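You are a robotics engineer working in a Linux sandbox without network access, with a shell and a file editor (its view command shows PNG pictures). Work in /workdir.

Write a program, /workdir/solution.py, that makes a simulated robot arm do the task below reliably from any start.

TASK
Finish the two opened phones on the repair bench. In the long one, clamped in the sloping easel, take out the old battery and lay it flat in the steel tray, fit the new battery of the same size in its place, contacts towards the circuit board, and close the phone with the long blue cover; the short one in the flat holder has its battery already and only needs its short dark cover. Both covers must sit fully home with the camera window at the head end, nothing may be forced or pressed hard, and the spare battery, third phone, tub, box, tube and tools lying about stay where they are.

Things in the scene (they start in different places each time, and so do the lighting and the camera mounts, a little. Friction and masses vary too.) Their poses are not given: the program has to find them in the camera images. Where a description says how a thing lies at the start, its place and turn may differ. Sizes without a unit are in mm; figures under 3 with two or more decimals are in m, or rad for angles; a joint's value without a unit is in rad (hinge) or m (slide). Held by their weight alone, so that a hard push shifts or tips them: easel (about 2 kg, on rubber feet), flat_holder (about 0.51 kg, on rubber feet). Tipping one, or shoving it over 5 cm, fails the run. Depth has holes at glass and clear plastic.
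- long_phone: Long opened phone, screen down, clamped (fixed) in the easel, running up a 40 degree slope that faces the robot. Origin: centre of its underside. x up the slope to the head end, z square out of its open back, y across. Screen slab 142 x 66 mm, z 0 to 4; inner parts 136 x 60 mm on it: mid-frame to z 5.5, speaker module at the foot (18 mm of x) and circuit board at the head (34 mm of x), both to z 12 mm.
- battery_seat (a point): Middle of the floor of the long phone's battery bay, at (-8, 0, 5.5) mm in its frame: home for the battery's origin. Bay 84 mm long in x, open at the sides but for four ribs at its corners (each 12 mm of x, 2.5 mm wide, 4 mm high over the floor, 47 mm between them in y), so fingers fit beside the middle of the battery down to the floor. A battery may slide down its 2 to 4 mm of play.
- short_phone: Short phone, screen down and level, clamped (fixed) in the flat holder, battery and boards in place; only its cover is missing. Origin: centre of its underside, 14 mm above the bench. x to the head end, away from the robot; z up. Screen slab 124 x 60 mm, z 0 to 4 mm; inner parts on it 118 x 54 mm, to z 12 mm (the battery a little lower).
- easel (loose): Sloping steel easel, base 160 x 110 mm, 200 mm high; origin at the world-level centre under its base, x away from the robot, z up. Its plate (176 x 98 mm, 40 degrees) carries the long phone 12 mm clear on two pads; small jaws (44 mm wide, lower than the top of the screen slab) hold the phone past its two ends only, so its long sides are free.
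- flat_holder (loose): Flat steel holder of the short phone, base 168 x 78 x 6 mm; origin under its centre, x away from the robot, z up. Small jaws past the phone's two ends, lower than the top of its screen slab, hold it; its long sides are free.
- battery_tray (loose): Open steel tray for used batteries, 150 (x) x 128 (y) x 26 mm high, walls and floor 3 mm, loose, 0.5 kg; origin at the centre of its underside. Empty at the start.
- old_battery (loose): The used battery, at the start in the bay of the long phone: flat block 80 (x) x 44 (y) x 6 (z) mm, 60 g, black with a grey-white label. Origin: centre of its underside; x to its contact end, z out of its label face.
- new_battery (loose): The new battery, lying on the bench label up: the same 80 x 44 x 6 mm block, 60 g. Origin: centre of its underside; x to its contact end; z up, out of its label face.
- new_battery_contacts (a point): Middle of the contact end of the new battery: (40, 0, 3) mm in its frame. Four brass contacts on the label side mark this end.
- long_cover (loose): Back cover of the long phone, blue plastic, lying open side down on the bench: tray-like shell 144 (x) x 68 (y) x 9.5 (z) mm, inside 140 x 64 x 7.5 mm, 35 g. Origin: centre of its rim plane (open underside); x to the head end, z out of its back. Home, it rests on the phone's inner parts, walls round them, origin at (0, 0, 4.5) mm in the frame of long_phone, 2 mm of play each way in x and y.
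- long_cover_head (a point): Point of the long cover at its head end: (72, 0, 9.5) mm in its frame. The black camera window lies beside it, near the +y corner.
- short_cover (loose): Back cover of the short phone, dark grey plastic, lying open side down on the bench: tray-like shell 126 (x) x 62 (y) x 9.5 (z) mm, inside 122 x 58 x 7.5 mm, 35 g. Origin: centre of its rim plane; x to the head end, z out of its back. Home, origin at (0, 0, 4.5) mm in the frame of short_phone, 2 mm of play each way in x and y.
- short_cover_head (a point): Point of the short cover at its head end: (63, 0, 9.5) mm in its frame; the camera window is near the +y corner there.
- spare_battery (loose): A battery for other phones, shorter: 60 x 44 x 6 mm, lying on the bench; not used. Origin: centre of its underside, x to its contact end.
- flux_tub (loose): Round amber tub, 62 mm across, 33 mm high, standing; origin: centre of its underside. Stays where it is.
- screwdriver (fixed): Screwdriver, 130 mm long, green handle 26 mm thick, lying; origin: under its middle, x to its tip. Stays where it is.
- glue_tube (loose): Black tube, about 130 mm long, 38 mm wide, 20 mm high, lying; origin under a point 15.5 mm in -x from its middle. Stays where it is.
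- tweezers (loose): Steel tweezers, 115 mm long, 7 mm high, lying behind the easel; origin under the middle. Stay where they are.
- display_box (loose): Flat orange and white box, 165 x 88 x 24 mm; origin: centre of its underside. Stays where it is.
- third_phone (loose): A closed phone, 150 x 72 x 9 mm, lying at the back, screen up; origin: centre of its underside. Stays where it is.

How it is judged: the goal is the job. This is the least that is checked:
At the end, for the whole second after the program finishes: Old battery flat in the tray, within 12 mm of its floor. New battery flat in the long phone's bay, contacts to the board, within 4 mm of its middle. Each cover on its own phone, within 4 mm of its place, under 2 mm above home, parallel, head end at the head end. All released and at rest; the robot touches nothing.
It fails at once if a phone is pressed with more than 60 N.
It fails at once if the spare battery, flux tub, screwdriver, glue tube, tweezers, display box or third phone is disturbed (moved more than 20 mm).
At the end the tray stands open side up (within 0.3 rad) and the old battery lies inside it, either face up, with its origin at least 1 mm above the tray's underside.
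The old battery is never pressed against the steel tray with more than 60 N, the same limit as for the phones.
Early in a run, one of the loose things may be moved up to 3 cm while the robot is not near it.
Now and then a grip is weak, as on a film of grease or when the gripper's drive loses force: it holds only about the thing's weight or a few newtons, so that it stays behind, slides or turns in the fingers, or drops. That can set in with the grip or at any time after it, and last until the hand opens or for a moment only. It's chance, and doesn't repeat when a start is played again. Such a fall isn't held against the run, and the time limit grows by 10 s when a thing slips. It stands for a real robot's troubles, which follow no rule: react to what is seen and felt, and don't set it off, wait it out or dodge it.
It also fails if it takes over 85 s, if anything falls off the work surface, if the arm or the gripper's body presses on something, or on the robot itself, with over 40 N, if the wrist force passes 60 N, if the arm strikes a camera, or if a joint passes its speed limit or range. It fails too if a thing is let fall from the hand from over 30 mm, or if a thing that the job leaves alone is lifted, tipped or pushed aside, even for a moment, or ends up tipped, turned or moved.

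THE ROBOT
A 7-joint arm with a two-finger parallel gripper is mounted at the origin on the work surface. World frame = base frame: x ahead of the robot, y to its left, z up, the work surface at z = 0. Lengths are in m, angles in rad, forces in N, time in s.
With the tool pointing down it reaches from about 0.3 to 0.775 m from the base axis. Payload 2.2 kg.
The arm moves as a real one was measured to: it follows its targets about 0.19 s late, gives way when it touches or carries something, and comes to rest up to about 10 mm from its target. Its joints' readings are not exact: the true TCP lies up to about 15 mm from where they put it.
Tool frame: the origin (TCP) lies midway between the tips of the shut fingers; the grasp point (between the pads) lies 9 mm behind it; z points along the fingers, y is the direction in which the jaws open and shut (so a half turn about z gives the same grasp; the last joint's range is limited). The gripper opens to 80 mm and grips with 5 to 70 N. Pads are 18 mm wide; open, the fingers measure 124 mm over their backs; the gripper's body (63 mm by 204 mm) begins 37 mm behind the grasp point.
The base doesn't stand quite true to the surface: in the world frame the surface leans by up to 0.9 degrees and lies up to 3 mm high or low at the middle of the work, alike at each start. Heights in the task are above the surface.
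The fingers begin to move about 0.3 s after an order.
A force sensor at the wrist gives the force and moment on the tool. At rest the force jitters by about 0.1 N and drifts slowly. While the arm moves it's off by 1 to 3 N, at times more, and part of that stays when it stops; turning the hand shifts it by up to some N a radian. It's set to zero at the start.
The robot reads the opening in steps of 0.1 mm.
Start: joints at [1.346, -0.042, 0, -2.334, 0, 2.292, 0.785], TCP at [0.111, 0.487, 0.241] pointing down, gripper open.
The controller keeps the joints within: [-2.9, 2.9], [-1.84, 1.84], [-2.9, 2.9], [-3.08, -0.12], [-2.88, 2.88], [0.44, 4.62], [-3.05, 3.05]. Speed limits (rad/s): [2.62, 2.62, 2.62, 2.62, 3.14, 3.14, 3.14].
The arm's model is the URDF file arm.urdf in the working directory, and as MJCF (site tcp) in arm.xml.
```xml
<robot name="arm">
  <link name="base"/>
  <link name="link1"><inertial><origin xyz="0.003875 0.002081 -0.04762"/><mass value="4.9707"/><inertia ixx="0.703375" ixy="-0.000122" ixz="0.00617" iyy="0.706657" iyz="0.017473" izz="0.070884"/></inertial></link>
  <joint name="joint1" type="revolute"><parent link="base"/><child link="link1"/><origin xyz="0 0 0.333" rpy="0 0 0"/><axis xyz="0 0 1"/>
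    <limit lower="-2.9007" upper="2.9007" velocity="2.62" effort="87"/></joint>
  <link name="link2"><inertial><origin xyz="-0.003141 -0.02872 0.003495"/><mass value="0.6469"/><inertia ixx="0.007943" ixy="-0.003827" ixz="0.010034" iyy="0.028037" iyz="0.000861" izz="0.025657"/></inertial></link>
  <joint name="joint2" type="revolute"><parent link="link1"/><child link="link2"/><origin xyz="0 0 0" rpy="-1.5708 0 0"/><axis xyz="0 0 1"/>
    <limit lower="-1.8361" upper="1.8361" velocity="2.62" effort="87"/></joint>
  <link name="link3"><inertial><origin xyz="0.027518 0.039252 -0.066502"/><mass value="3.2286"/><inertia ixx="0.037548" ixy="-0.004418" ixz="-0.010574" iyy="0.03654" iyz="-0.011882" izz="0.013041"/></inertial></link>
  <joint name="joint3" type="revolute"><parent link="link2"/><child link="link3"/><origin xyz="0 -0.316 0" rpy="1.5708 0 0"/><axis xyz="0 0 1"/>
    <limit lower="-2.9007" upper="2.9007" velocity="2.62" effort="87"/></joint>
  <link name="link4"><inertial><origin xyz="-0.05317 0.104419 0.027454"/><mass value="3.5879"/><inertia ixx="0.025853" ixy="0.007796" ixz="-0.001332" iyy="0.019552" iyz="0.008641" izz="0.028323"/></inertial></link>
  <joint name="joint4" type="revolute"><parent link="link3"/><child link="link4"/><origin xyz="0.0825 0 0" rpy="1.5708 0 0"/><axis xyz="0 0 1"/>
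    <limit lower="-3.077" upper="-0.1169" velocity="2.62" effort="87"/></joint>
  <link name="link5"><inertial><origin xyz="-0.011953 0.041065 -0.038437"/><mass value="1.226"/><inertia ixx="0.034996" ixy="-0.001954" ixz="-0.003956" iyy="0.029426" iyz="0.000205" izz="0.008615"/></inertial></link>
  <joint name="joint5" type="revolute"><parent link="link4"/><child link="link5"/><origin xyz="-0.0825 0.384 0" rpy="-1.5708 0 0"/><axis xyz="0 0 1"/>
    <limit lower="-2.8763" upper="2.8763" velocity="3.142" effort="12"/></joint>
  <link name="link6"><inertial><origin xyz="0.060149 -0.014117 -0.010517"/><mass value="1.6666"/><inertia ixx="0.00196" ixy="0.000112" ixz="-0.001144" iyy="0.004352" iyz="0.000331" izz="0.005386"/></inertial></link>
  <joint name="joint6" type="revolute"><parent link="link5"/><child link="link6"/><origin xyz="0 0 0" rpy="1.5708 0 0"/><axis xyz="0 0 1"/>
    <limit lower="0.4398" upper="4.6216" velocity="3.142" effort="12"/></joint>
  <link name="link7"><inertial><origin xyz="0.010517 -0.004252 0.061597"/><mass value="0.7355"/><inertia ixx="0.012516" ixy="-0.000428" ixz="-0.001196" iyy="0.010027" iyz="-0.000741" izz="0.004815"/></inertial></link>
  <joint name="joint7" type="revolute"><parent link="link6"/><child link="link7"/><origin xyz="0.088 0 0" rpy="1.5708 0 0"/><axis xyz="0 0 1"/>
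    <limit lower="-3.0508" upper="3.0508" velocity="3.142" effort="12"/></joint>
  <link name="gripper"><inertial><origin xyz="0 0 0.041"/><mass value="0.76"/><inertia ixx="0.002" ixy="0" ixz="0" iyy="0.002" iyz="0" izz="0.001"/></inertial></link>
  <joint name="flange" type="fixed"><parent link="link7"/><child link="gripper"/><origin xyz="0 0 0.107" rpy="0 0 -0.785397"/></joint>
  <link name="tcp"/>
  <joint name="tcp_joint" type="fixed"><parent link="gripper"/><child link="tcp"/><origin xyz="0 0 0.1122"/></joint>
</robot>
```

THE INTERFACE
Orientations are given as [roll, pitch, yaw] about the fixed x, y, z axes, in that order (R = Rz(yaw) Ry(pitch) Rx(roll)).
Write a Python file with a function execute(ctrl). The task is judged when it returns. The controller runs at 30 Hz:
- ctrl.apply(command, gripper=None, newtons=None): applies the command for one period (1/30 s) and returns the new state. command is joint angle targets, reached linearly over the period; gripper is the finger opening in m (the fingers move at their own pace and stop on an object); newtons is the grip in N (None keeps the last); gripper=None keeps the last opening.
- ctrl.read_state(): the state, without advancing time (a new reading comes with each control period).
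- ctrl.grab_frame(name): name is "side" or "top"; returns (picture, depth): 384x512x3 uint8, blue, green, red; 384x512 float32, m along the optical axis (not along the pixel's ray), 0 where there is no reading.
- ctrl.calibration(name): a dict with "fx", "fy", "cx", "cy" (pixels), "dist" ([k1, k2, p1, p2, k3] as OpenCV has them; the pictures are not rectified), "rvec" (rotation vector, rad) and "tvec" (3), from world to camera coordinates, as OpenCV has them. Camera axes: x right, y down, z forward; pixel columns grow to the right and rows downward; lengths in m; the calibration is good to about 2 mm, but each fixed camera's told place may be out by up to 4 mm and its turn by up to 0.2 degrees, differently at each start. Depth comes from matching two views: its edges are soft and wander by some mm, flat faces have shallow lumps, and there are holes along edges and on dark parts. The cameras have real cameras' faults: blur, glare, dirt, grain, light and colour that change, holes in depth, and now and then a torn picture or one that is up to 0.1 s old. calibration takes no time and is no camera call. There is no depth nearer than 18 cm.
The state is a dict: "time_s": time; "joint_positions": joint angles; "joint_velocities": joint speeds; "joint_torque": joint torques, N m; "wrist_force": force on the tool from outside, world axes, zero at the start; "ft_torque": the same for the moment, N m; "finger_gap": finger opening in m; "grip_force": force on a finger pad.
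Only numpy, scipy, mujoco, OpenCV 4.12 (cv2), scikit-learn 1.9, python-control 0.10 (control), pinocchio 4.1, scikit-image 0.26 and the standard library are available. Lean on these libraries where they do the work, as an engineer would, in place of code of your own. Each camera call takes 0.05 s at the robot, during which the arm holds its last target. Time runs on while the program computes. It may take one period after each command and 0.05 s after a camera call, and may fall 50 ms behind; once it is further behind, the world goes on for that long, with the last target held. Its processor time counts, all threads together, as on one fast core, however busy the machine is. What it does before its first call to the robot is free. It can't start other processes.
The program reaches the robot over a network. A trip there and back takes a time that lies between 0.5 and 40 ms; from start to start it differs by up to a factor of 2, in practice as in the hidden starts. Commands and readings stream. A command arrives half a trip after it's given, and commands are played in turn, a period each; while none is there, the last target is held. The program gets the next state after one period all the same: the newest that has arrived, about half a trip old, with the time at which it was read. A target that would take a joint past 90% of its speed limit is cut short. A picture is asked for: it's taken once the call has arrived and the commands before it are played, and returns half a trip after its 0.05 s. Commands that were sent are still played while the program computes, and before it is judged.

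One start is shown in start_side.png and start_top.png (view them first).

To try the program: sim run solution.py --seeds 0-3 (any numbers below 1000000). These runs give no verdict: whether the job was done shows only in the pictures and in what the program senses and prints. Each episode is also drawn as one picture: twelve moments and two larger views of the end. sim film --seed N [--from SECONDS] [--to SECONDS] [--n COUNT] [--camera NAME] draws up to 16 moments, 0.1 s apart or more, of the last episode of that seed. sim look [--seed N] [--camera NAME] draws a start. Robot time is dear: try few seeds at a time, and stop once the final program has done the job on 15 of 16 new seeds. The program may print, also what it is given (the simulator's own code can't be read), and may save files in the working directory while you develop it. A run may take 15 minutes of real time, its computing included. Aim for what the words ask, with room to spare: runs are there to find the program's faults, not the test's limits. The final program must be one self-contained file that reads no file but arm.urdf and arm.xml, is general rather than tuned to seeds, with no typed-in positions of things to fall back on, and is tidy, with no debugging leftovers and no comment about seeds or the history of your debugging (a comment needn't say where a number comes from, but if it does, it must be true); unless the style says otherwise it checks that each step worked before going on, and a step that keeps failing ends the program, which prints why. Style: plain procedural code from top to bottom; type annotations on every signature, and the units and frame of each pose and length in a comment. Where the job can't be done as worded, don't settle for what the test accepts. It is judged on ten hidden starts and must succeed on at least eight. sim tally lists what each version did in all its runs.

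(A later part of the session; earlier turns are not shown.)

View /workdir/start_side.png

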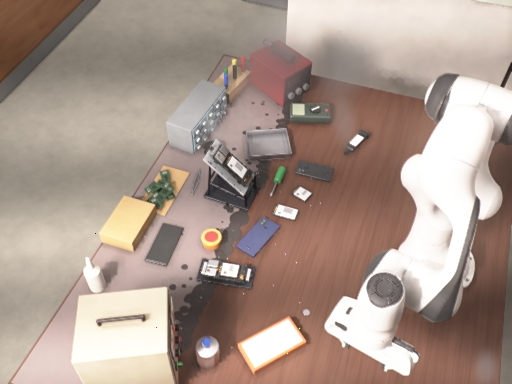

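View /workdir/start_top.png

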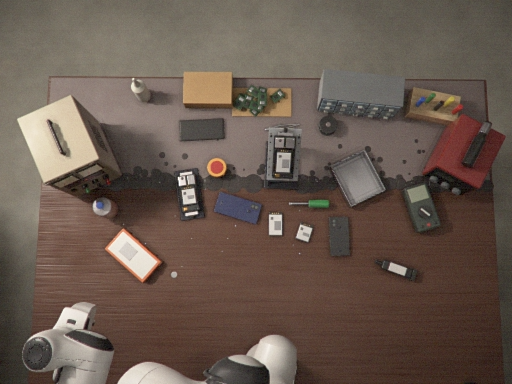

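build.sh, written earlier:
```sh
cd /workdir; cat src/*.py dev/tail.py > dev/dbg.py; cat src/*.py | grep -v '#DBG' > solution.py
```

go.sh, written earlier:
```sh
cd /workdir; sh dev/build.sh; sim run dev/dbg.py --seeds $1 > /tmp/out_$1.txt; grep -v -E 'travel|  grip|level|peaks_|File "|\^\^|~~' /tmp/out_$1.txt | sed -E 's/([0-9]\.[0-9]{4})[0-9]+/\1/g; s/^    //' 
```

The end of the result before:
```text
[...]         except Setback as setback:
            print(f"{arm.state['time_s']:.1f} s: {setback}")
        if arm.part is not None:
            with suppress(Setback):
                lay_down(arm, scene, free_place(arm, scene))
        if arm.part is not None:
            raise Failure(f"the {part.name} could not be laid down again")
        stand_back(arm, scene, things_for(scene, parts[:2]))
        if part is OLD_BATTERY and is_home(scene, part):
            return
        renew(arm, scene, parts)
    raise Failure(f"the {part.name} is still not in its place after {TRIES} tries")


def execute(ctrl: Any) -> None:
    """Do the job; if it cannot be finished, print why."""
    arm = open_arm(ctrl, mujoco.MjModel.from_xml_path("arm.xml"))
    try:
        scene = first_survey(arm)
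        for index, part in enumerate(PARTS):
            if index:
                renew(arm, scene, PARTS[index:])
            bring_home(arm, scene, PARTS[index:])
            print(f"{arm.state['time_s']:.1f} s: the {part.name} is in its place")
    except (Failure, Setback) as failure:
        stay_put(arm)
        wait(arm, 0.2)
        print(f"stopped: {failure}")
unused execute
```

```bash
cd /workdir && cat > /tmp/e11.py <<'E'
import sys,re; sys.path.insert(0,'dev')
from ed import *
f='src/g_hand.py'
sub(f,"    del scene.things[part.name]\n","")
sub(f,"    check_grip(arm)\n    return not makeshift","    check_grip(arm)\n    del scene.things[part.name]\n    return not makeshift")
sub('src/f_plan.py','''    heights = obstacles(scene)
    roomy = grown(heights, 0.003)
    hand = aimed''','''    heights = obstacles(scene, arm.part.name)
    roomy = grown(heights, 0.003)
    hand = aimed''')
sub('src/z_main.py',"# how far off the pictures may put a part (twist)","# twist from home that the pictures may show")
E
python3 /tmp/e11.py; sh dev/build.sh; grep -c DBG solution.py; md5sum solution.py; sim run solution.py --seeds 200-203
```

```text
0
c20a3bb8dba8ac138d27182286f613f7  solution.py
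seed 200: ran (55.68 s, 2.45 s of it while the program computed)
  peaks (forces smoothed over 0.04 s; joint_speed as a share of its limit): {'wrist_N': 9.0, 'joint_speed': 0.69}
  printed:
    12.7 s: the old battery is in its place
    25.2 s: the new battery is in its place
    38.8 s: the long cover is in its place
    54.4 s: the short cover is in its place
seed 201: ran (41.55 s, 2.1 s of it while the program computed)
  peaks (forces smoothed over 0.04 s; joint_speed as a share of its limit): {'wrist_N': 8.2, 'joint_speed': 0.69}
  printed:
    12.8 s: the old battery is in its place
    26.3 s: the new battery is in its place
    39.9 s: the long cover is in its place
    stopped: there is no room for the hand at the flat holder
seed 202: ran (55.82 s, 2.3 s of it while the program computed)
  peaks (forces smoothed over 0.04 s; joint_speed as a share of its limit): {'wrist_N': 9.51, 'joint_speed': 0.68}
  printed:
    12.8 s: the old battery is in its place
    26.3 s: the new battery is in its place
    39.2 s: the long cover is in its place
    54.5 s: the short cover is in its place
seed 203: ran (55.4 s, 2.24 s of it while the program computed)
  peaks (forces smoothed over 0.04 s; joint_speed as a share of its limit): {'wrist_N': 9.62, 'joint_speed': 0.68}
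  printed:
    12.7 s: the old battery is in its place
    25.4 s: the new battery is in its place
    39.3 s: the long cover is in its place
    54.0 s: the short cover is in its place
seed 200 drawn, picture: /workdir/pics/film_66_200.png
seed 201 drawn, picture: /workdir/pics/film_66_201.png
seed 202 drawn, picture: /workdir/pics/film_66_202.png
seed 203 drawn, picture: /workdir/pics/film_66_203.png
4 run
```

View /workdir/pics/film_66_201.png

```bash
cd /workdir; ls dev; cat dev/common.py; cat dev/rec*.py | head -30
```

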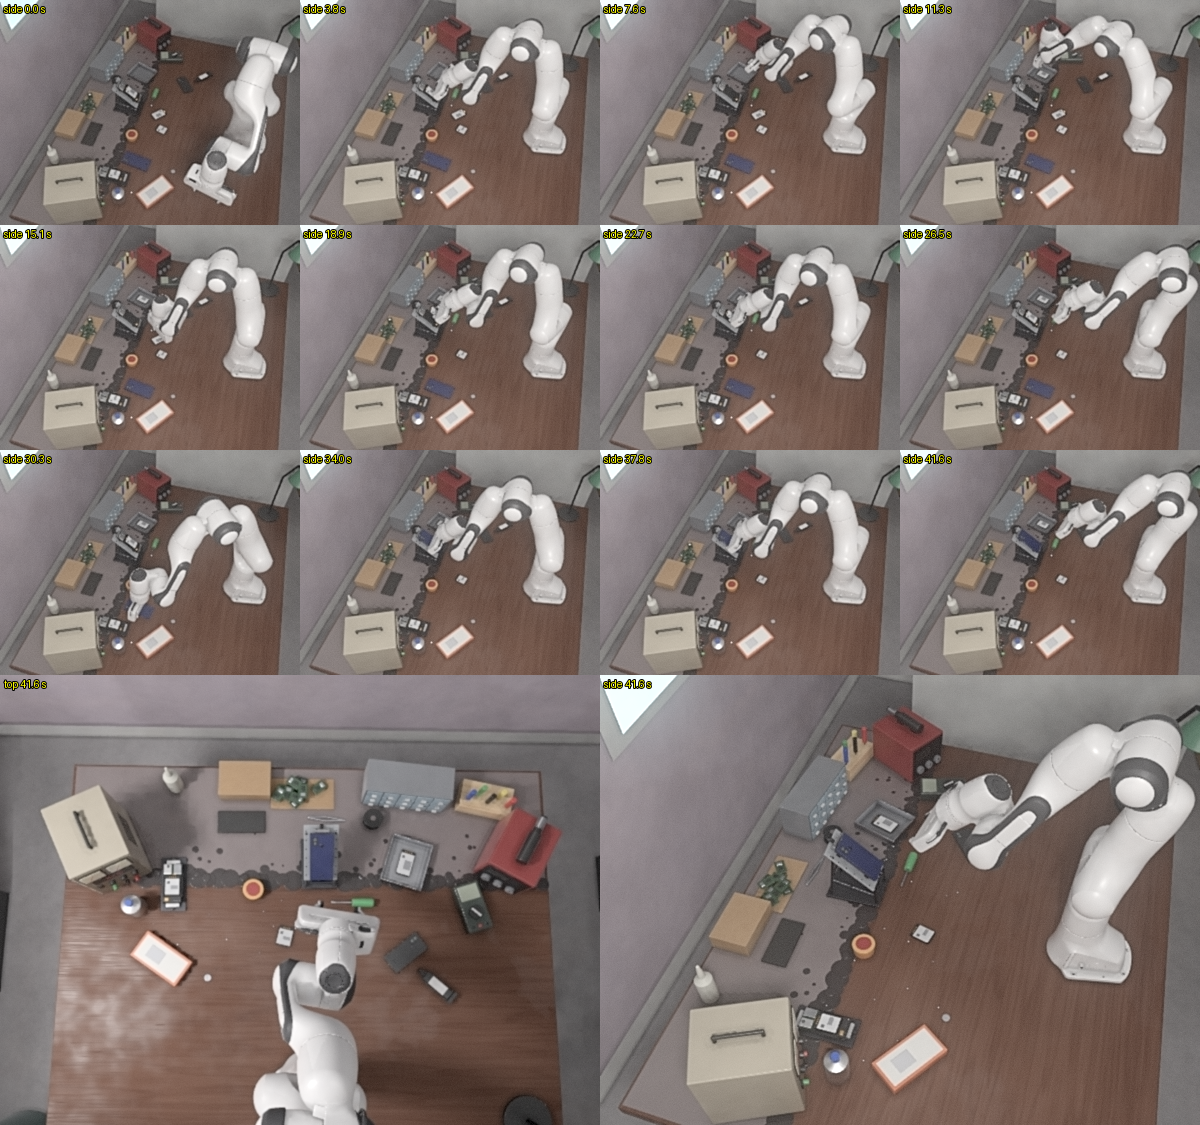

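```text
armsim.py
build.sh
common.py
dbg.py
drop.sh
drop_tail.py
dropper.py
ed.py
exp1.py
exp2.py
exp3.py
go.sh
id.py
learn.py
learn2.py
lg.py
off.py
p1.py
rec.py
t1.py
t10.py
t11.py
t12.py
t13.py
t14.py
t15.py
t16.py
t17.py
t18.py
t19.py
t2.py
t20.py
t21.py
t22.py
t23.py
t24.py
t25.py
t26.py
t27.py
t28.py
t29.py
t3.py
t4.py
t5.py
t6.py
t7.py
t8.py
t9.py
tail.py
tune.py
import numpy as np, cv2, pickle, glob, os
def recs():
    return [pickle.load(open(f,'rb')) for f in sorted(glob.glob('/workdir/data/rec_*.pkl'),key=os.path.getmtime)]
def proj(c,P):
    P=np.asarray(P,float); s=P.shape[:-1]
    R=cv2.Rodrigues(np.asarray(c['rvec']))[0]; X=P.reshape(-1,3)@R.T+c['tvec']
    x=X[:,:2]/X[:,2:]; x=x*(1+c['dist'][0]*(x**2).sum(1,keepdims=True))
    return (x*[c['fx'],c['fy']]+[c['cx'],c['cy']]).reshape(*s,2)
def cloud(c,D):
    v,u=np.mgrid[:384,:512]; K=np.array([[c['fx'],0,c['cx']],[0,c['fy'],c['cy']],[0,0,1]])
    x=cv2.undistortPoints(np.stack([u,v],-1).reshape(-1,1,2).astype(float),K,c['dist']).reshape(384,512,2)
    X=np.dstack([x,np.ones((384,512))])*D[...,None]; R=cv2.Rodrigues(np.asarray(c['rvec']))[0]
    return (X-c['tvec'])@R
def ortho(c,img,z=0.,res=0.001,x0=.2,x1=.85,y0=-.5,y1=.5,interp=cv2.INTER_CUBIC):
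    xs=np.arange(x1,x0,-res); ys=np.arange(y1,y0,-res)
    P=np.stack(np.broadcast_arrays(xs[:,None],ys[None],z),-1); uv=proj(c,P).astype(np.float32)
    return cv2.remap(img,uv[...,0],uv[...,1],interp)
def avg(d,n):
    I=np.mean([f[0] for f in d[n]],0).astype(np.float32); D=np.array([f[1] for f in d[n]]); m=(D>0).sum(0)
    return I, np.where(m>0,D.sum(0)/np.maximum(m,1),0).astype(np.float32)
import numpy as np, pickle, time, os
def execute(ctrl):
    d={'cal':{n:ctrl.calibration(n) for n in ('top','side')},'top':[],'side':[],'t':[]}
    for i in range(6):
        for n in ('top','side'):
            d[n].append(ctrl.grab_frame(n)); d['t'].append(ctrl.read_state()['time_s'])
    d['s']=ctrl.read_state()
    k=len([f for f in os.listdir('/workdir/data') if f.startswith('rec')])
    name='/workdir/data/rec_%08.5f.pkl'%abs(d['cal']['top']['tvec'][0]*10)
    pickle.dump(d,open(name,'wb'))
    print(name)
```

```bash
cd /workdir; sim run dev/rec.py --seeds 201 | tail -4; cd dev; export OMP_NUM_THREADS=1 OPENBLAS_NUM_THREADS=1; cat > t30.py <<'E'
from t9 import *
import matplotlib; matplotlib.use('Agg'); import matplotlib.pyplot as plt
R=recs(); f,ax=plt.subplots(1,2,figsize=(20,10)); homes=[]
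for d in R:
    arm,sc=start(d); homes.append(S.home_of(sc,S.DARK_COVER))
for a,d in zip(ax,(R[-1],R[13])):
    arm,sc=start(d); H=S.obstacles(sc); home=S.home_of(sc,S.DARK_COVER); print(home[:3,3],S.yaw_of(home))
    m=a.pcolormesh(S.MAP_XY[...,1],S.MAP_XY[...,0],H.clip(0,.2),cmap='turbo'); a.set_xlim(.66,.25); a.set_ylim(.35,.76); a.set_aspect(1); a.grid()
    P=S.transform(home,S.PALM); a.plot(P[:,1],P[:,0],'w.',ms=2); a.plot([h[1,3] for h in homes],[h[0,3] for h in homes],'r+')
plt.colorbar(m); plt.tight_layout(); plt.savefig('/tmp/b.png',dpi=80)
E
python3 t30.py
```

View /tmp/b.png

```text
  peaks (forces smoothed over 0.04 s; joint_speed as a share of its limit): {'wrist_N': 0.03, 'joint_speed': 0.0}
  printed:
    /workdir/data/rec_00.22289.pkl
1 run
[0.565 0.416 0.019] 0.018990896880822537
[0.516 0.417 0.018] -0.17468002821628845
```

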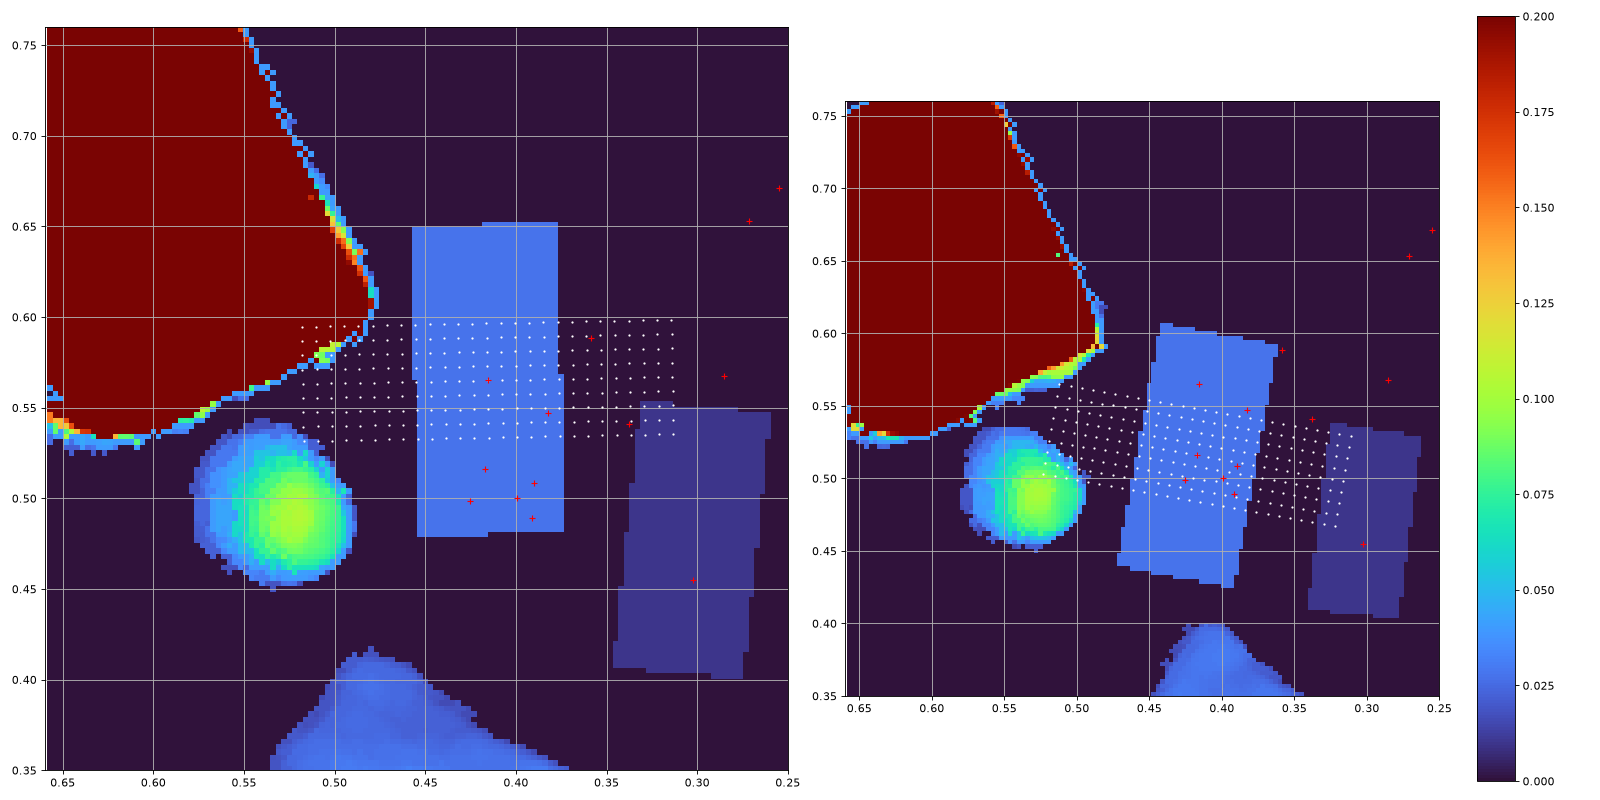

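```bash
cd /workdir && cp -r src /tmp/src_before_roll && cat > /tmp/e12.py <<'E'
import sys,re; sys.path.insert(0,'dev')
from ed import *
f='src/b_shapes.py'
cut(f,'@dataclass(frozen=True, eq=False)\nclass Part',None,'''@dataclass(frozen=True)
class Way:
    """How a part goes into its phone: one corner first, feeling for the two walls beside that corner."""
    corner: Vector          # x, y of that corner (m, the part's frame)
    start: Vector           # x, y, z from its place at which it starts to feel for the walls (m, home's frame)
    tilt: Vector            # roll and pitch that make it the lowest (rad)
    back_off: Vector        # x, y from the walls to the middle of the play, with the hand's give (m, home's frame)
    axes: tuple[int, int]   # the order in which the walls are sought: 0 is x, 1 is y
    roll: float = 0.0       # roll at which the part is let go, where the hand has no room to level it (rad)


@dataclass(frozen=True, eq=False)
class Part:
    """A thing to be moved, and where to."""
    name: str
    shape: Shape
    stand: Shape            # what it goes to
    home: Array             # its pose there, in the stand's frame
    opening: float          # of the fingers round it (m)
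    off_centre: float       # how far along its length it may be held and still be fitted (m)
    ways: list[Way]         # the best first


BATTERY_WAYS = [Way((-0.040, -0.022), (0.0035, 0.0035, 0.0017), (0.08, -0.082), (0.0022, 0.0016), (0, 1))]
LONG_WAYS = [Way((0.070, 0.032), (0.0035, 0.0035, 0.003), (-0.097, 0.045), (0.0025, 0.0035), (0, 1))]
SHORT_WAYS = [Way((0.061, side * 0.029), (0.0035, side * 0.0035, 0.003), (-side * max(roll, 0.107), 0.051),
                  (0.0022, side * (0.002 if roll else 0.0031)), (1, 0), -side * roll)
              for roll in (0.0, 0.15, 0.25, 0.35, 0.45, 0.55, 0.65) for side in (-1, 1)]

OLD_BATTERY = Part("old battery", BATTERY, TRAY, shift(z=0.003), 0.056, 0.02, [])
NEW_BATTERY = Part("new battery", BATTERY, EASEL, BATTERY_SEAT, 0.058, 0.014, BATTERY_WAYS)
BLUE_COVER = Part("long cover", LONG_COVER, EASEL, LONG_PHONE @ COVER_SEAT, 0.08, 0.028, LONG_WAYS)
DARK_COVER = Part("short cover", SHORT_COVER, HOLDER, SHORT_PHONE @ COVER_SEAT, 0.078, 0.028, SHORT_WAYS)
PARTS = (OLD_BATTERY, NEW_BATTERY, BLUE_COVER, DARK_COVER)


def tilted(way: Way, corner: Array | Vector, last: bool = False) -> Array:
    """Pose (home's frame) of a part whose first corner is this far (m) from its place.

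    It is tilted as for feeling the walls or, if last, as for letting go.
    """
    roll, pitch = (way.roll, 0.0) if last else way.tilt
    pivot = shift(*way.corner)
    return shift(*corner) @ pivot @ turn(y=pitch) @ turn(x=roll) @ inverse(pivot)


''')
f='src/f_plan.py'
cut(f,'def fitting_grips','def clear_grip','''def plan_ways(scene: Scene, part: Part, grips: list[Array]) -> list[tuple[Way, Array]]:
    """Pairs of a way home and one of the grips (part's frame) that leave the hand room there, the best first."""
    pairs = [(way, grip) for way in part.ways for grip in grips]
    if part.stand is not HOLDER:
        return pairs
    home, heights = home_of(scene, part), np.maximum(obstacles(scene), 0.004)
    roomy = []
    for margin in (0.006, 0.003, 0.0):
        wider = grown(heights, margin)
        for way, grip in pairs:
            at_walls = np.array(way.start) * [-1, -1, 1]
            places = (tilted(way, way.start), tilted(way, at_walls), tilted(way, (0, 0, 0), last=True))
            if all(headroom(wider, transform(home @ place @ grip, PALM)) > 0.002 for place in places):
                roomy.append((way, grip))
        if roomy:
            return roomy
    return []


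def fitting_grips(scene: Scene, part: Part) -> list[Array]:
    """Hand poses round a part (in its frame), those that suit its home best first."""
    grips = square_grips(part)
    return [grip for _, grip in plan_ways(scene, part, grips)[:len(grips)]] + grips


''')
sub(f,'''    roomy, grips = grown(heights, 0.015), fitting_grips(scene, part)
''','''    roomy, grips = grown(heights, 0.015), square_grips(part)
''')
sub(f,'''            needs = ((place, [inverse(arm.held)]), (place, grips), (shift(-0.05 * x, -0.05 * y) @ place, grips))
            if headroom(roomy, transform(place, part_points(part))) > 0 and all(
                    clear_grip(arm, part, pose, options, roomy) is not None for pose, options in needs):''','''            if headroom(roomy, transform(place, part_points(part))) > 0 and all(
                    clear_grip(arm, part, place, [grip], roomy) is not None for grip in (inverse(arm.held), grips[0])):''')
sub(f,'''def plan_grip(arm: Arm, scene: Scene, part: Part, pose: Array, grips: list[Array]) -> Array | None:
    """Hand pose, from among the grips (part's frame), for a part on the bench at pose; None if there is no room."""
    heights = obstacles(scene, part.name)''','''def plan_grip(arm: Arm, scene: Scene, part: Part, pose: Array) -> Array | None:
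    """Hand pose for a part on the bench at pose; None if there is no room."""
    heights, grips = obstacles(scene, part.name), fitting_grips(scene, part)''')
f='src/g_hand.py'
cut(f,'def pick(','        slide_free(arm','''def pick(arm: Arm, scene: Scene, part: Part) -> None:
    """Grip a part where it lies and lift it clear."""
    shape, pose = scene.things[part.name]
    up = pose[:3, 2]
    hand = plan_grip(arm, scene, part, pose) if on_bench(pose) else pose
    if hand is None:
''')
sub(f,"    return not makeshift\n","")
cut(f,'def seating_pose','def coax_home','''def seating_pose(arm: Arm, home: Array, way: Way, corner: Array | Vector, last: bool = False) -> Array:
    """Hand pose that tilts the held part and puts its first corner this far (m, home's frame) from its place."""
    return home @ tilted(way, corner, last) @ inverse(arm.held)


def corner_now(arm: Arm, home: Array, way: Way) -> Array:
    """Where the held part's first corner is (m from its place, home's frame)."""
    corner = np.r_[way.corner, 0]
    return transform(inverse(home) @ hand_pose(arm) @ arm.held, corner) - corner


def find_walls(arm: Arm, home: Array, way: Way, deeper: float) -> Array | None:
    """Centre the held part's first corner in its play by touch; None if a wall was not felt.

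    The corner is lowered past the walls that it must go between, deeper (m) than usual, and slid back
    to each wall in turn. Returns where it then is (m from its place, home's frame).
    """
    up = home[:3, 2]
    corner = np.array(way.start) - [0, 0, deeper]
    touched = lower(arm, seating_pose(arm, home, way, corner), up, 0.004, 0.0, 0.02) is not None
    if touched or contact_force(arm) @ up > TOUCH / 2:
        corner[2] = corner_now(arm, home, way)[2] + 0.001
        print('  early contact',corner_now(arm,home,way).round(4))#DBG
        glide(arm, seating_pose(arm, home, way, corner), 0.02, np.inf)
    settle(arm)
    felt = True
    for axis in way.axes:
        side = np.sign(way.start[axis])
        corner[axis] = -side * WALL_SEARCH
        felt &= glide(arm, seating_pose(arm, home, way, corner), 0.013, WALL_TOUCH, side * home[:3, axis])
        wait(arm, 3 * PERIOD)
        corner[axis] = corner_now(arm, home, way)[axis] + way.back_off[axis]
        print('  wall',axis,felt,(corner*1e3).round(1),(corner_now(arm,home,way)*1e3).round(1),(contact_force(arm)@home[:3,:3]).round(1),arm.state['time_s'])#DBG
        glide(arm, seating_pose(arm, home, way, corner), 0.025, np.inf)
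    return corner if felt else None


def let_down(arm: Arm, home: Array, way: Way, corner: Array) -> bool:
    """Level the held part and lower it, its first corner at this x and y (m, home's frame); True if it felt home."""
    up = home[:3, 2]
    level, past = (seating_pose(arm, home, way, (*corner[:2], z), last=True) for z in (0.0025, -0.009))
    touched = glide(arm, level, 0.02, 2 * TOUCH, up) or glide(arm, past, 0.014, 1.6 * TOUCH, up)
    print('  down',touched,way.roll,(corner_now(arm,home,way)*1e3).round(1),(contact_force(arm)@home[:3,:3]).round(1),arm.state['time_s'])#DBG
    return touched and not way.roll and twist_between(home, hand_pose(arm) @ arm.held)[2] < SEATED


def take_to_phone(arm: Arm, scene: Scene) -> None:
    """Carry the held part to its phone, fit it by touch and let go."""
    part = arm.part
    home = home_of(scene, part)
    up = home[:3, 2]
    for deeper in (0.0, 0.0015):
        if part.stand is HOLDER:
            travel(arm, scene, showing_pose(arm, scene, home))
            inspect_grip(arm, scene)
        ways = plan_ways(scene, part, [inverse(arm.held)])
        if not ways:
            raise Setback(f"there is no room for the hand at the {part.stand.name}")
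        way = ways[0][0]
        hover_over(arm, scene, seating_pose(arm, home, way, way.start), up)
        if part.stand is EASEL:
            inspect_grip(arm, scene)
        check_grip(arm)
        corner = find_walls(arm, home, way, deeper)
        check_grip(arm)
        if corner is not None:
            seated = let_down(arm, home, way, corner)
            let_go(arm, scene, home)
            if not seated:
                raise Setback(f"the {part.name} is on its phone but has not been felt to go home")
            return
        print(f"the {part.name} did not meet the walls")
        draw_back(arm, up)
        check_grip(arm)
    raise Setback(f"the {part.name} does not fit as it is held")


''')
f='src/z_main.py'
cut(f,'    if not pick(arm','    if part is OLD_BATTERY:\n        take','    pick(arm, scene, part)\n')
sub(f,'TRIES = 5','TRIES = 6')
E
python3 /tmp/e12.py; sh dev/build.sh; awk 'length>120{print FNR": "$0}' solution.py; cd dev; export OMP_NUM_THREADS=1 OPENBLAS_NUM_THREADS=1; cat > t31.py <<'E'
from t9 import *
p=S.DARK_COVER; R=recs()
for k,d in enumerate(R):
    arm,sc=start(d); t=time.process_time(); w=S.plan_ways(sc,p,S.square_grips(p)); t=time.process_time()-t; home=S.home_of(sc,p); way,g=w[0]
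    c=S.plan_ways(sc,p,[np.eye(4)])
    print(k,home[:2,3].round(3),way.roll,way.corner[1],g[0,3].round(3),'centre',c[0][0].roll if c else None,S.solve_joints(arm,home@S.tilted(way,way.start)@g) is not None,round(t,2))
for y in (.37,.39,.41,.43):
  o=[]
  for x in np.arange(.46,.68,.02):
    for yaw in (-.18,.18):
      sc.things['flat holder']=(S.HOLDER,S.shift(x,y)@S.turn(z=yaw)); w=S.plan_ways(sc,p,S.square_grips(p))
      o.append('--' if not w else f'{w[0][0].roll*100:2.0f}'+('' if S.solve_joints(arm,S.home_of(sc,p)@S.tilted(w[0][0],w[0][0].start)@w[0][1]) is not None else '!'))
  print(y,*o)
E
python3 t31.py
```

```text
0 [0.5   0.399] 0.15 -0.029 0.0 centre 0.15 True 0.02
1 [ 0.508 -0.326] 0.0 -0.029 0.0 centre 0.0 True 0.02
2 [ 0.596 -0.361] 0.0 -0.029 0.0 centre 0.0 True 0.02
3 [ 0.549 -0.346] 0.0 -0.029 0.0 centre 0.0 True 0.02
4 [ 0.61  -0.351] 0.0 -0.029 0.0 centre 0.0 True 0.02
5 [0.509 0.39 ] 0.15 -0.029 0.0 centre 0.15 True 0.02
6 [ 0.598 -0.284] 0.0 -0.029 0.0 centre 0.0 True 0.02
7 [0.578 0.247] 0.0 -0.029 0.0 centre 0.0 True 0.02
8 [ 0.561 -0.371] 0.0 -0.029 0.0 centre 0.0 True 0.02
9 [ 0.615 -0.374] 0.0 -0.029 0.0 centre 0.0 True 0.02
10 [0.541 0.338] 0.0 -0.029 0.0 centre 0.0 True 0.02
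11 [0.489 0.391] 0.15 -0.029 0.0 centre 0.15 True 0.02
12 [0.576 0.213] 0.0 -0.029 -0.007 centre -0.35 True 0.02
13 [0.516 0.417] 0.25 -0.029 0.0 centre 0.25 True 0.02
14 [0.671 0.255] 0.0 -0.029 0.0 centre 0.0 True 0.02
15 [0.568 0.285] 0.0 -0.029 0.0 centre 0.0 True 0.02
16 [0.589 0.358] 0.0 -0.029 0.0 centre 0.0 True 0.02
17 [0.455 0.302] 0.0 -0.029 0.0 centre 0.0 True 0.02
18 [0.547 0.383] 0.0 -0.029 0.0 centre 0.0 True 0.02
19 [0.499 0.426] 0.35 -0.029 0.0 centre 0.35 True 0.02
20 [ 0.538 -0.327] 0.0 -0.029 0.0 centre 0.0 True 0.02
21 [0.653 0.271] 0.0 -0.029 0.0 centre 0.0 True 0.02
22 [0.652 0.203] 0.0 -0.029 0.0 centre 0.0 True 0.02
23 [ 0.578 -0.319] 0.0 -0.029 0.0 centre 0.0 True 0.02
24 [0.565 0.416] 0.25 -0.029 -0.028 centre 0.55 True 0.02
0.37  0  0  0  0  0  0  0  0  0  0  0  0  0  0  0  0  0  0  0  0  0  0  0  0
0.39 15  0 15  0  0 15  0 15  0  0 15  0 35  0 35 35 35 35 15 35  0 25  0  0!
0.41 25  0 25 25 15 25 25 25 25 25 45 25 55 25 55 55 55 55 45 55 25 45 15 35
0.43 35  0 35 35 35 35 35 35 45 35 55 35 65 55 -- 65 65 -- 55 65 45 65 45 55
```

```bash
cd /workdir; sh dev/go.sh 201 | sed -n '1,2p;/long cover is in/,$p'; sh dev/go.sh 19 | sed -n '1,2p;/ s: /p;/long cover is in/,$p'
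```

```text
seed 201: ran (61.34 s, 2.53 s of it while the program computed)
  peaks (forces smoothed over 0.04 s; joint_speed as a share of its limit): {'wrist_N': 8.96, 'joint_speed': 0.69}
39.6 s: the long cover is in its place
  touch short cover 0.0007 [-0.028  0.     0.     0.     0.     0.   ] 41.9333
  inspect 0.83 [-0.9 -1.   0.9  0.5  8.8 -2.2] 45.3667
     then 0.82 [-1.1 -1.   0.   0.  -0.  -2.8]
  wall 1 True [3.5 0.5 3. ] [3.9 2.5 2.7] [ 0.2 -1.2  0.1] 48.7417
  wall 0 True [-2.2  0.5  3. ] [-4.4  0.1  3.5] [ 1.8 -0.1 -0.1] 49.9417
  down True 0.35 [-1.1  0.6 -0.1] [-0.7 -0.4  5.1] 51.3417
52.4 s: the short cover is on its phone but has not been felt to go home
  refind flat holder 0.38 [-2.5 -6.9  8.8] 0.0 None
  on phone short cover 0.7 [  0.4  -0.4   1.5   2.9   1.6 -12.4] 0.76 [-0.   0.   2.9 87.2 16.3 -8.6]
  feel 0.0011 [ 0.4 -0.4] 57.3333
59.9 s: the short cover is in its place
log 00.2228
seed 201 drawn, picture: /workdir/pics/film_68_201.png
1 run
seed 19: ran (63.01 s, 2.45 s of it while the program computed)
  peaks (forces smoothed over 0.04 s; joint_speed as a share of its limit): {'wrist_N': 13.21, 'joint_speed': 0.66}
13.3 s: the old battery is in its place
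28.0 s: the new battery is in its place
41.4 s: the long cover is in its place
41.4 s: the long cover is in its place
  touch short cover 0.0005 [ 0.  0.  0.  0. -0. -0.] 43.8583
  inspect 0.68 [ -2.9  -2.   -0.4   1.2   0.7 -14.4] 47.0
     then 0.68 [-2.6 -1.8 -0.   0.   0.  -8.6]
  wall 1 True [3.5 0.3 3. ] [3.8 2.3 2.6] [-0.  -1.3 -0.1] 50.1917
  wall 0 True [-5.5  0.3  3. ] [-7.7 -0.4  3.5] [ 2.1 -0.3 -0.7] 51.6917
  down True 0.35 [-5.1 -0.3 -0.8] [-1.2 -2.1  5.2] 53.125
54.2 s: the short cover is on its phone but has not been felt to go home
54.2 s: the short cover is on its phone but has not been felt to go home
  refind flat holder 0.25 [  1.6  -4.5 -22.2] 0.0 None
  on phone short cover 0.83 [-0.5 -0.8  2.  -5.6 -1.5 -0. ] 0.82 [  -0.7   -1.7    4.2 -124.7    1.8    4.7]
  feel 0.0005 [-0.5 -0.8] 59.0917
61.6 s: the short cover is in its place
61.6 s: the short cover is in its place
log 00.2066
seed 19 drawn, picture: /workdir/pics/film_69_19.png
1 run
```

```bash
cd /workdir; (cat dev/dbg.py; cat <<'E'

SHORT_WAYS[:]=[w for w in SHORT_WAYS if w.roll>0.6]
_bh=bring_home
PARTS=(DARK_COVER,)
def bring_home(arm,scene,parts):
    stand_back(arm,scene,{}); stand_back(arm,scene,things_for(scene,parts)); renew(arm,scene,parts); _bh(arm,scene,parts)
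E
) > dev/steep.py; sim run dev/steep.py --seeds 201 | cut -c1-170; sim film --seed 201 --from 12 --to 19 --n 12 --camera side
```

```text
seed 201: ran (29.78 s, 1.84 s of it while the program computed)
  peaks (forces smoothed over 0.04 s; joint_speed as a share of its limit): {'wrist_N': 7.83, 'joint_speed': 0.59}
  printed:
      travel 32 0.195 0.0
      travel 16 0.242 3.6417
      refind flat holder 0.93 [-0.  -0.   1.8] 0.93 [-0.1  0.   0.1]
      refind short cover 1.0 [ 0.4  0.  -0.1] 1.0 [0.4 0.  0.1]
      travel 47 0.035 4.8667
      touch short cover 0.0014508793857639785 [0.021 0.    0.    0.    0.    0.   ] 7.7667
      grip 0.061649999999999996 40.00007897615433 [ 0.1 -0.   0. ] [-0.0006  0.0002  0.0006  0.0007  0.0006 -0.0016] 8.4
      travel 56 0.03 8.9
      inspect 0.74 [-2.4 -2.   0.3 -0.2  4.8 -4.2] 11.4
         then 0.77 [-2.6 -1.6  0.   0.  -0.  -2.7]
      travel 34 0.006 11.4
      wall 1 True [3.5 2.6 3. ] [3.7 4.6 3. ] [-0.1 -1.   0.2] 14.9
      wall 0 True [-5.   2.6  3. ] [-7.2  2.5  3.3] [ 1.4  0.  -0.1] 16.3
      down True 0.65 [-4.3  2.2 -0.7] [-0.7 -2.3  5. ] 17.7
    18.7 s: the short cover is on its phone but has not been felt to go home
      travel 40 0.028 18.7333
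      refind flat holder 0.33 [-2.5  4.5 11.4] 0.0 None
      on phone short cover 0.54 [ 0.6 -3.7  0.3 -0.1 -4.4  8.7] 0.58 [  0.2  -3.9   3.5 132.3 -23.3   9.9]
      travel 43 0.045 20.7083
      feel 0.004072622298023433 [ 0.6 -3.7] 23.6
      feel 8.417852982538046e-05 25.8333
      travel 43 0.045 26.3333
    28.4 s: the short cover is in its place
    log 00.22289
seed 201 drawn, picture: /workdir/pics/film_70_201.png
1 run
picture: /workdir/pics/part_4_201.png
```

View /workdir/pics/film_70_201.png

```bash
cd /workdir; python3 - <<'E'
import sys; sys.path.insert(0,'dev')
from ed import *
sub('src/a_head.py',"slid until that corner meets both walls, and levelled.\n","slid until that corner meets both walls, and levelled.\nA part that slips, or that the hand has no room to level, is afterwards felt and nudged home.\n")
E
sh dev/build.sh; sed -n '/^def square_grips/,/^def way_out/p;/^def free_place/,/^def showing/p' solution.py; md5sum solution.py; sim run solution.py --seeds 300-303
```

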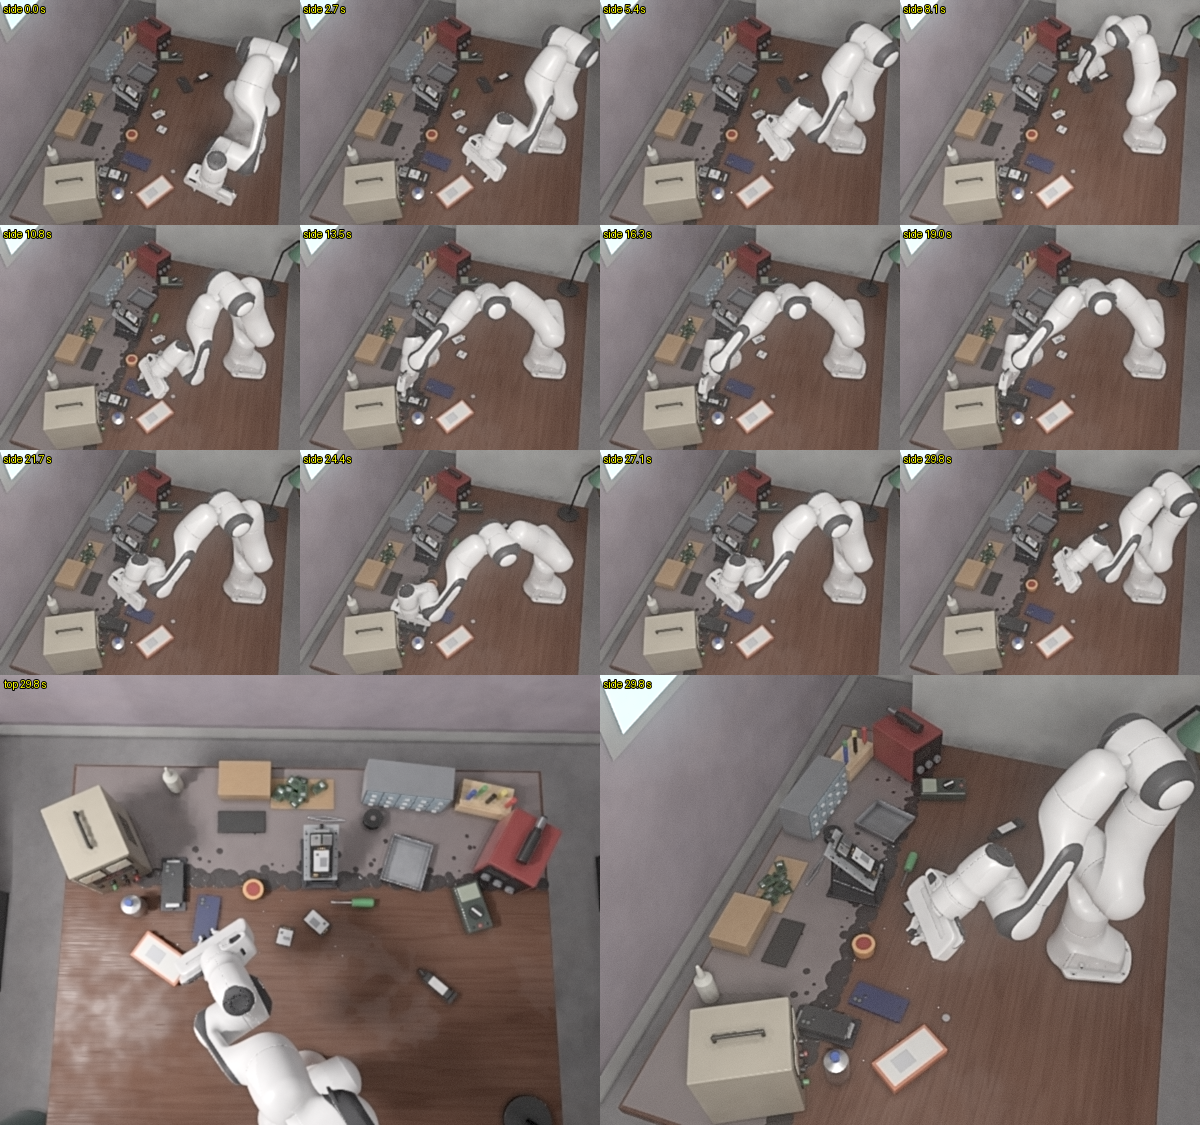

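```text
def square_grips(part: Part) -> list[Array]:
    """Upright hand poses round a part (in its frame), the nearest to its middle first."""
    return [shift(along) for along in sorted(np.linspace(-1, 1, 9) * part.off_centre, key=abs)]


def plan_ways(scene: Scene, part: Part, grips: list[Array]) -> list[tuple[Way, Array]]:
    """Pairs of a way home and one of the grips (part's frame) that leave the hand room there, the best first."""
    pairs = [(way, grip) for way in part.ways for grip in grips]
    if part.stand is not HOLDER:
        return pairs
    home, heights = home_of(scene, part), np.maximum(obstacles(scene), 0.004)
    roomy = []
    for margin in (0.006, 0.003, 0.0):
        wider = grown(heights, margin)
        for way, grip in pairs:
            at_walls = np.array(way.start) * [-1, -1, 1]
            places = (tilted(way, way.start), tilted(way, at_walls), tilted(way, (0, 0, 0), last=True))
            if all(headroom(wider, transform(home @ place @ grip, PALM)) > 0.002 for place in places):
                roomy.append((way, grip))
        if roomy:
            return roomy
    return []


def fitting_grips(scene: Scene, part: Part) -> list[Array]:
    """Hand poses round a part (in its frame), those that suit its home best first."""
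    grips = square_grips(part)
    return [grip for _, grip in plan_ways(scene, part, grips)[:len(grips)]] + grips


def clear_grip(arm: Arm, part: Part, pose: Array, grips: list[Array], heights: Array) -> Array | None:
    """The first of the grips (part's frame) that the height map and the arm allow at pose, as a hand pose."""
    points = hand_points(part.opening)
    for grip in grips:
        if headroom(heights, transform(pose @ grip, points)) > 0.003 and solve_joints(arm, pose @ grip) is not None:
            return pose @ grip
    return None


def plan_grip(arm: Arm, scene: Scene, part: Part, pose: Array) -> Array | None:
    """Hand pose for a part on the bench at pose; None if there is no room."""
    heights, grips = obstacles(scene, part.name), fitting_grips(scene, part)
    hands = (clear_grip(arm, part, pose, grips, grown(heights, margin)) for margin in (0.009, 0.006, 0.003))
    return next((hand for hand in hands if hand is not None), None)


def plan_slide(arm: Arm, scene: Scene, part: Part, pose: Array) -> tuple[Array, Array]:
    """Hand pose on top of a hemmed-in part, and the shortest shift (m, bench axes) that frees it for gripping."""
    heights, grips = obstacles(scene, part.name), square_grips(part)
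    roomy, close = grown(heights, 0.012), grown(heights, 0.006)
    beside = np.where(covered_by(part.shape, pose, 3), NO_OBSTACLE, close)
    underside, fingers = transform(pose, part_points(part)), hand_points(NARROW)
    bearing = np.arctan2(pose[1, 3], pose[0, 3])
    hands = [shift(*pose[:2, 3], part.shape.size[2] * MM) @ turn(z=bearing + angle)
             for angle in sorted(np.linspace(-np.pi / 2, np.pi / 2, 13), key=abs)]
    for distance in np.arange(0.015, 0.2, 0.01):
        for angle in np.arange(0, 2 * np.pi, np.pi / 12):
            move = distance * np.array([np.cos(angle), np.sin(angle), 0])
            way = np.linspace(0, 1, 8)[:, None, None] * move
            if headroom(beside, underside + way) < 0:
                continue
            if clear_grip(arm, part, shift(*move) @ pose, grips, roomy) is None:
                continue
            for hand in hands:
                clear = headroom(close, transform(hand, fingers) + way) > 0.003
                if clear and all(solve_joints(arm, end) is not None for end in (hand, shift(*move) @ hand)):
                    return hand, move
    raise Failure(f"there is no room to grip the {part.name} or to slide it out")


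def way_out(arm: Arm, scene: Scene) -> Array:
def free_place(arm: Arm, scene: Scene) -> Array:
    """Pose on the bench, close to the hand, where the held part can be laid down and gripped afresh."""
    part, heights = arm.part, obstacles(scene)
    roomy, grips = grown(heights, 0.015), square_grips(part)
    room = cv2.distanceTransform((heights < 0).astype(np.uint8), cv2.DIST_L2, 5) * CELL
    free = (MAP_RADIUS > 0.35) & (MAP_RADIUS < 0.6) & (MAP_XY[..., 0] > 0.25) & (room > part.shape.size[1] * MM)
    spots = MAP_XY[::6, ::6][free[::6, ::6]]
    for x, y in spots[np.linalg.norm(spots - hand_pose(arm)[:2, 3], axis=1).argsort()]:
        for angle in (0, -1.2, 1.2):
            place = shift(x, y) @ turn(z=np.arctan2(y, x) + angle)
            if headroom(roomy, transform(place, part_points(part))) > 0 and all(
                    clear_grip(arm, part, place, [grip], roomy) is not None for grip in (inverse(arm.held), grips[0])):
                return place
    raise Failure(f"there is no free place to lay the {part.name} down")


def showing_pose(arm: Arm, scene: Scene, near: Array) -> Array | None:
100cf79b9e55fe70f8408c04c88cfd9b  solution.py
seed 300: ran (59.6 s, 2.4 s of it while the program computed)
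  peaks (forces smoothed over 0.04 s; joint_speed as a share of its limit): {'wrist_N': 9.22, 'joint_speed': 0.68}
  printed:
    13.0 s: the old battery is in its place
    26.2 s: the new battery is in its place
    40.6 s: the long cover is in its place
    58.2 s: the short cover is in its place
seed 301: ran (54.54 s, 2.3 s of it while the program computed)
  peaks (forces smoothed over 0.04 s; joint_speed as a share of its limit): {'wrist_N': 9.44, 'joint_speed': 0.61}
  printed:
    12.5 s: the old battery is in its place
    25.3 s: the new battery is in its place
    38.5 s: the long cover is in its place
    53.2 s: the short cover is in its place
seed 302: ran (61.57 s, 2.67 s of it while the program computed)
  peaks (forces smoothed over 0.04 s; joint_speed as a share of its limit): {'wrist_N': 10.86, 'joint_speed': 0.66}
  printed:
    13.0 s: the old battery is in its place
    25.8 s: the new battery is in its place
    37.9 s: the long cover is on its phone but has not been felt to go home
    44.7 s: the long cover is in its place
    60.2 s: the short cover is in its place
seed 303: ran (55.62 s, 2.38 s of it while the program computed)
  peaks (forces smoothed over 0.04 s; joint_speed as a share of its limit): {'wrist_N': 10.11, 'joint_speed': 0.67}
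  printed:
    12.6 s: the old battery is in its place
    25.4 s: the new battery is in its place
    39.6 s: the long cover is in its place
    54.3 s: the short cover is in its place
seed 300 drawn, picture: /workdir/pics/film_74_300.png
seed 301 drawn, picture: /workdir/pics/film_74_301.png
seed 302 drawn, picture: /workdir/pics/film_74_302.png
seed 303 drawn, picture: /workdir/pics/film_74_303.png
4 run
```

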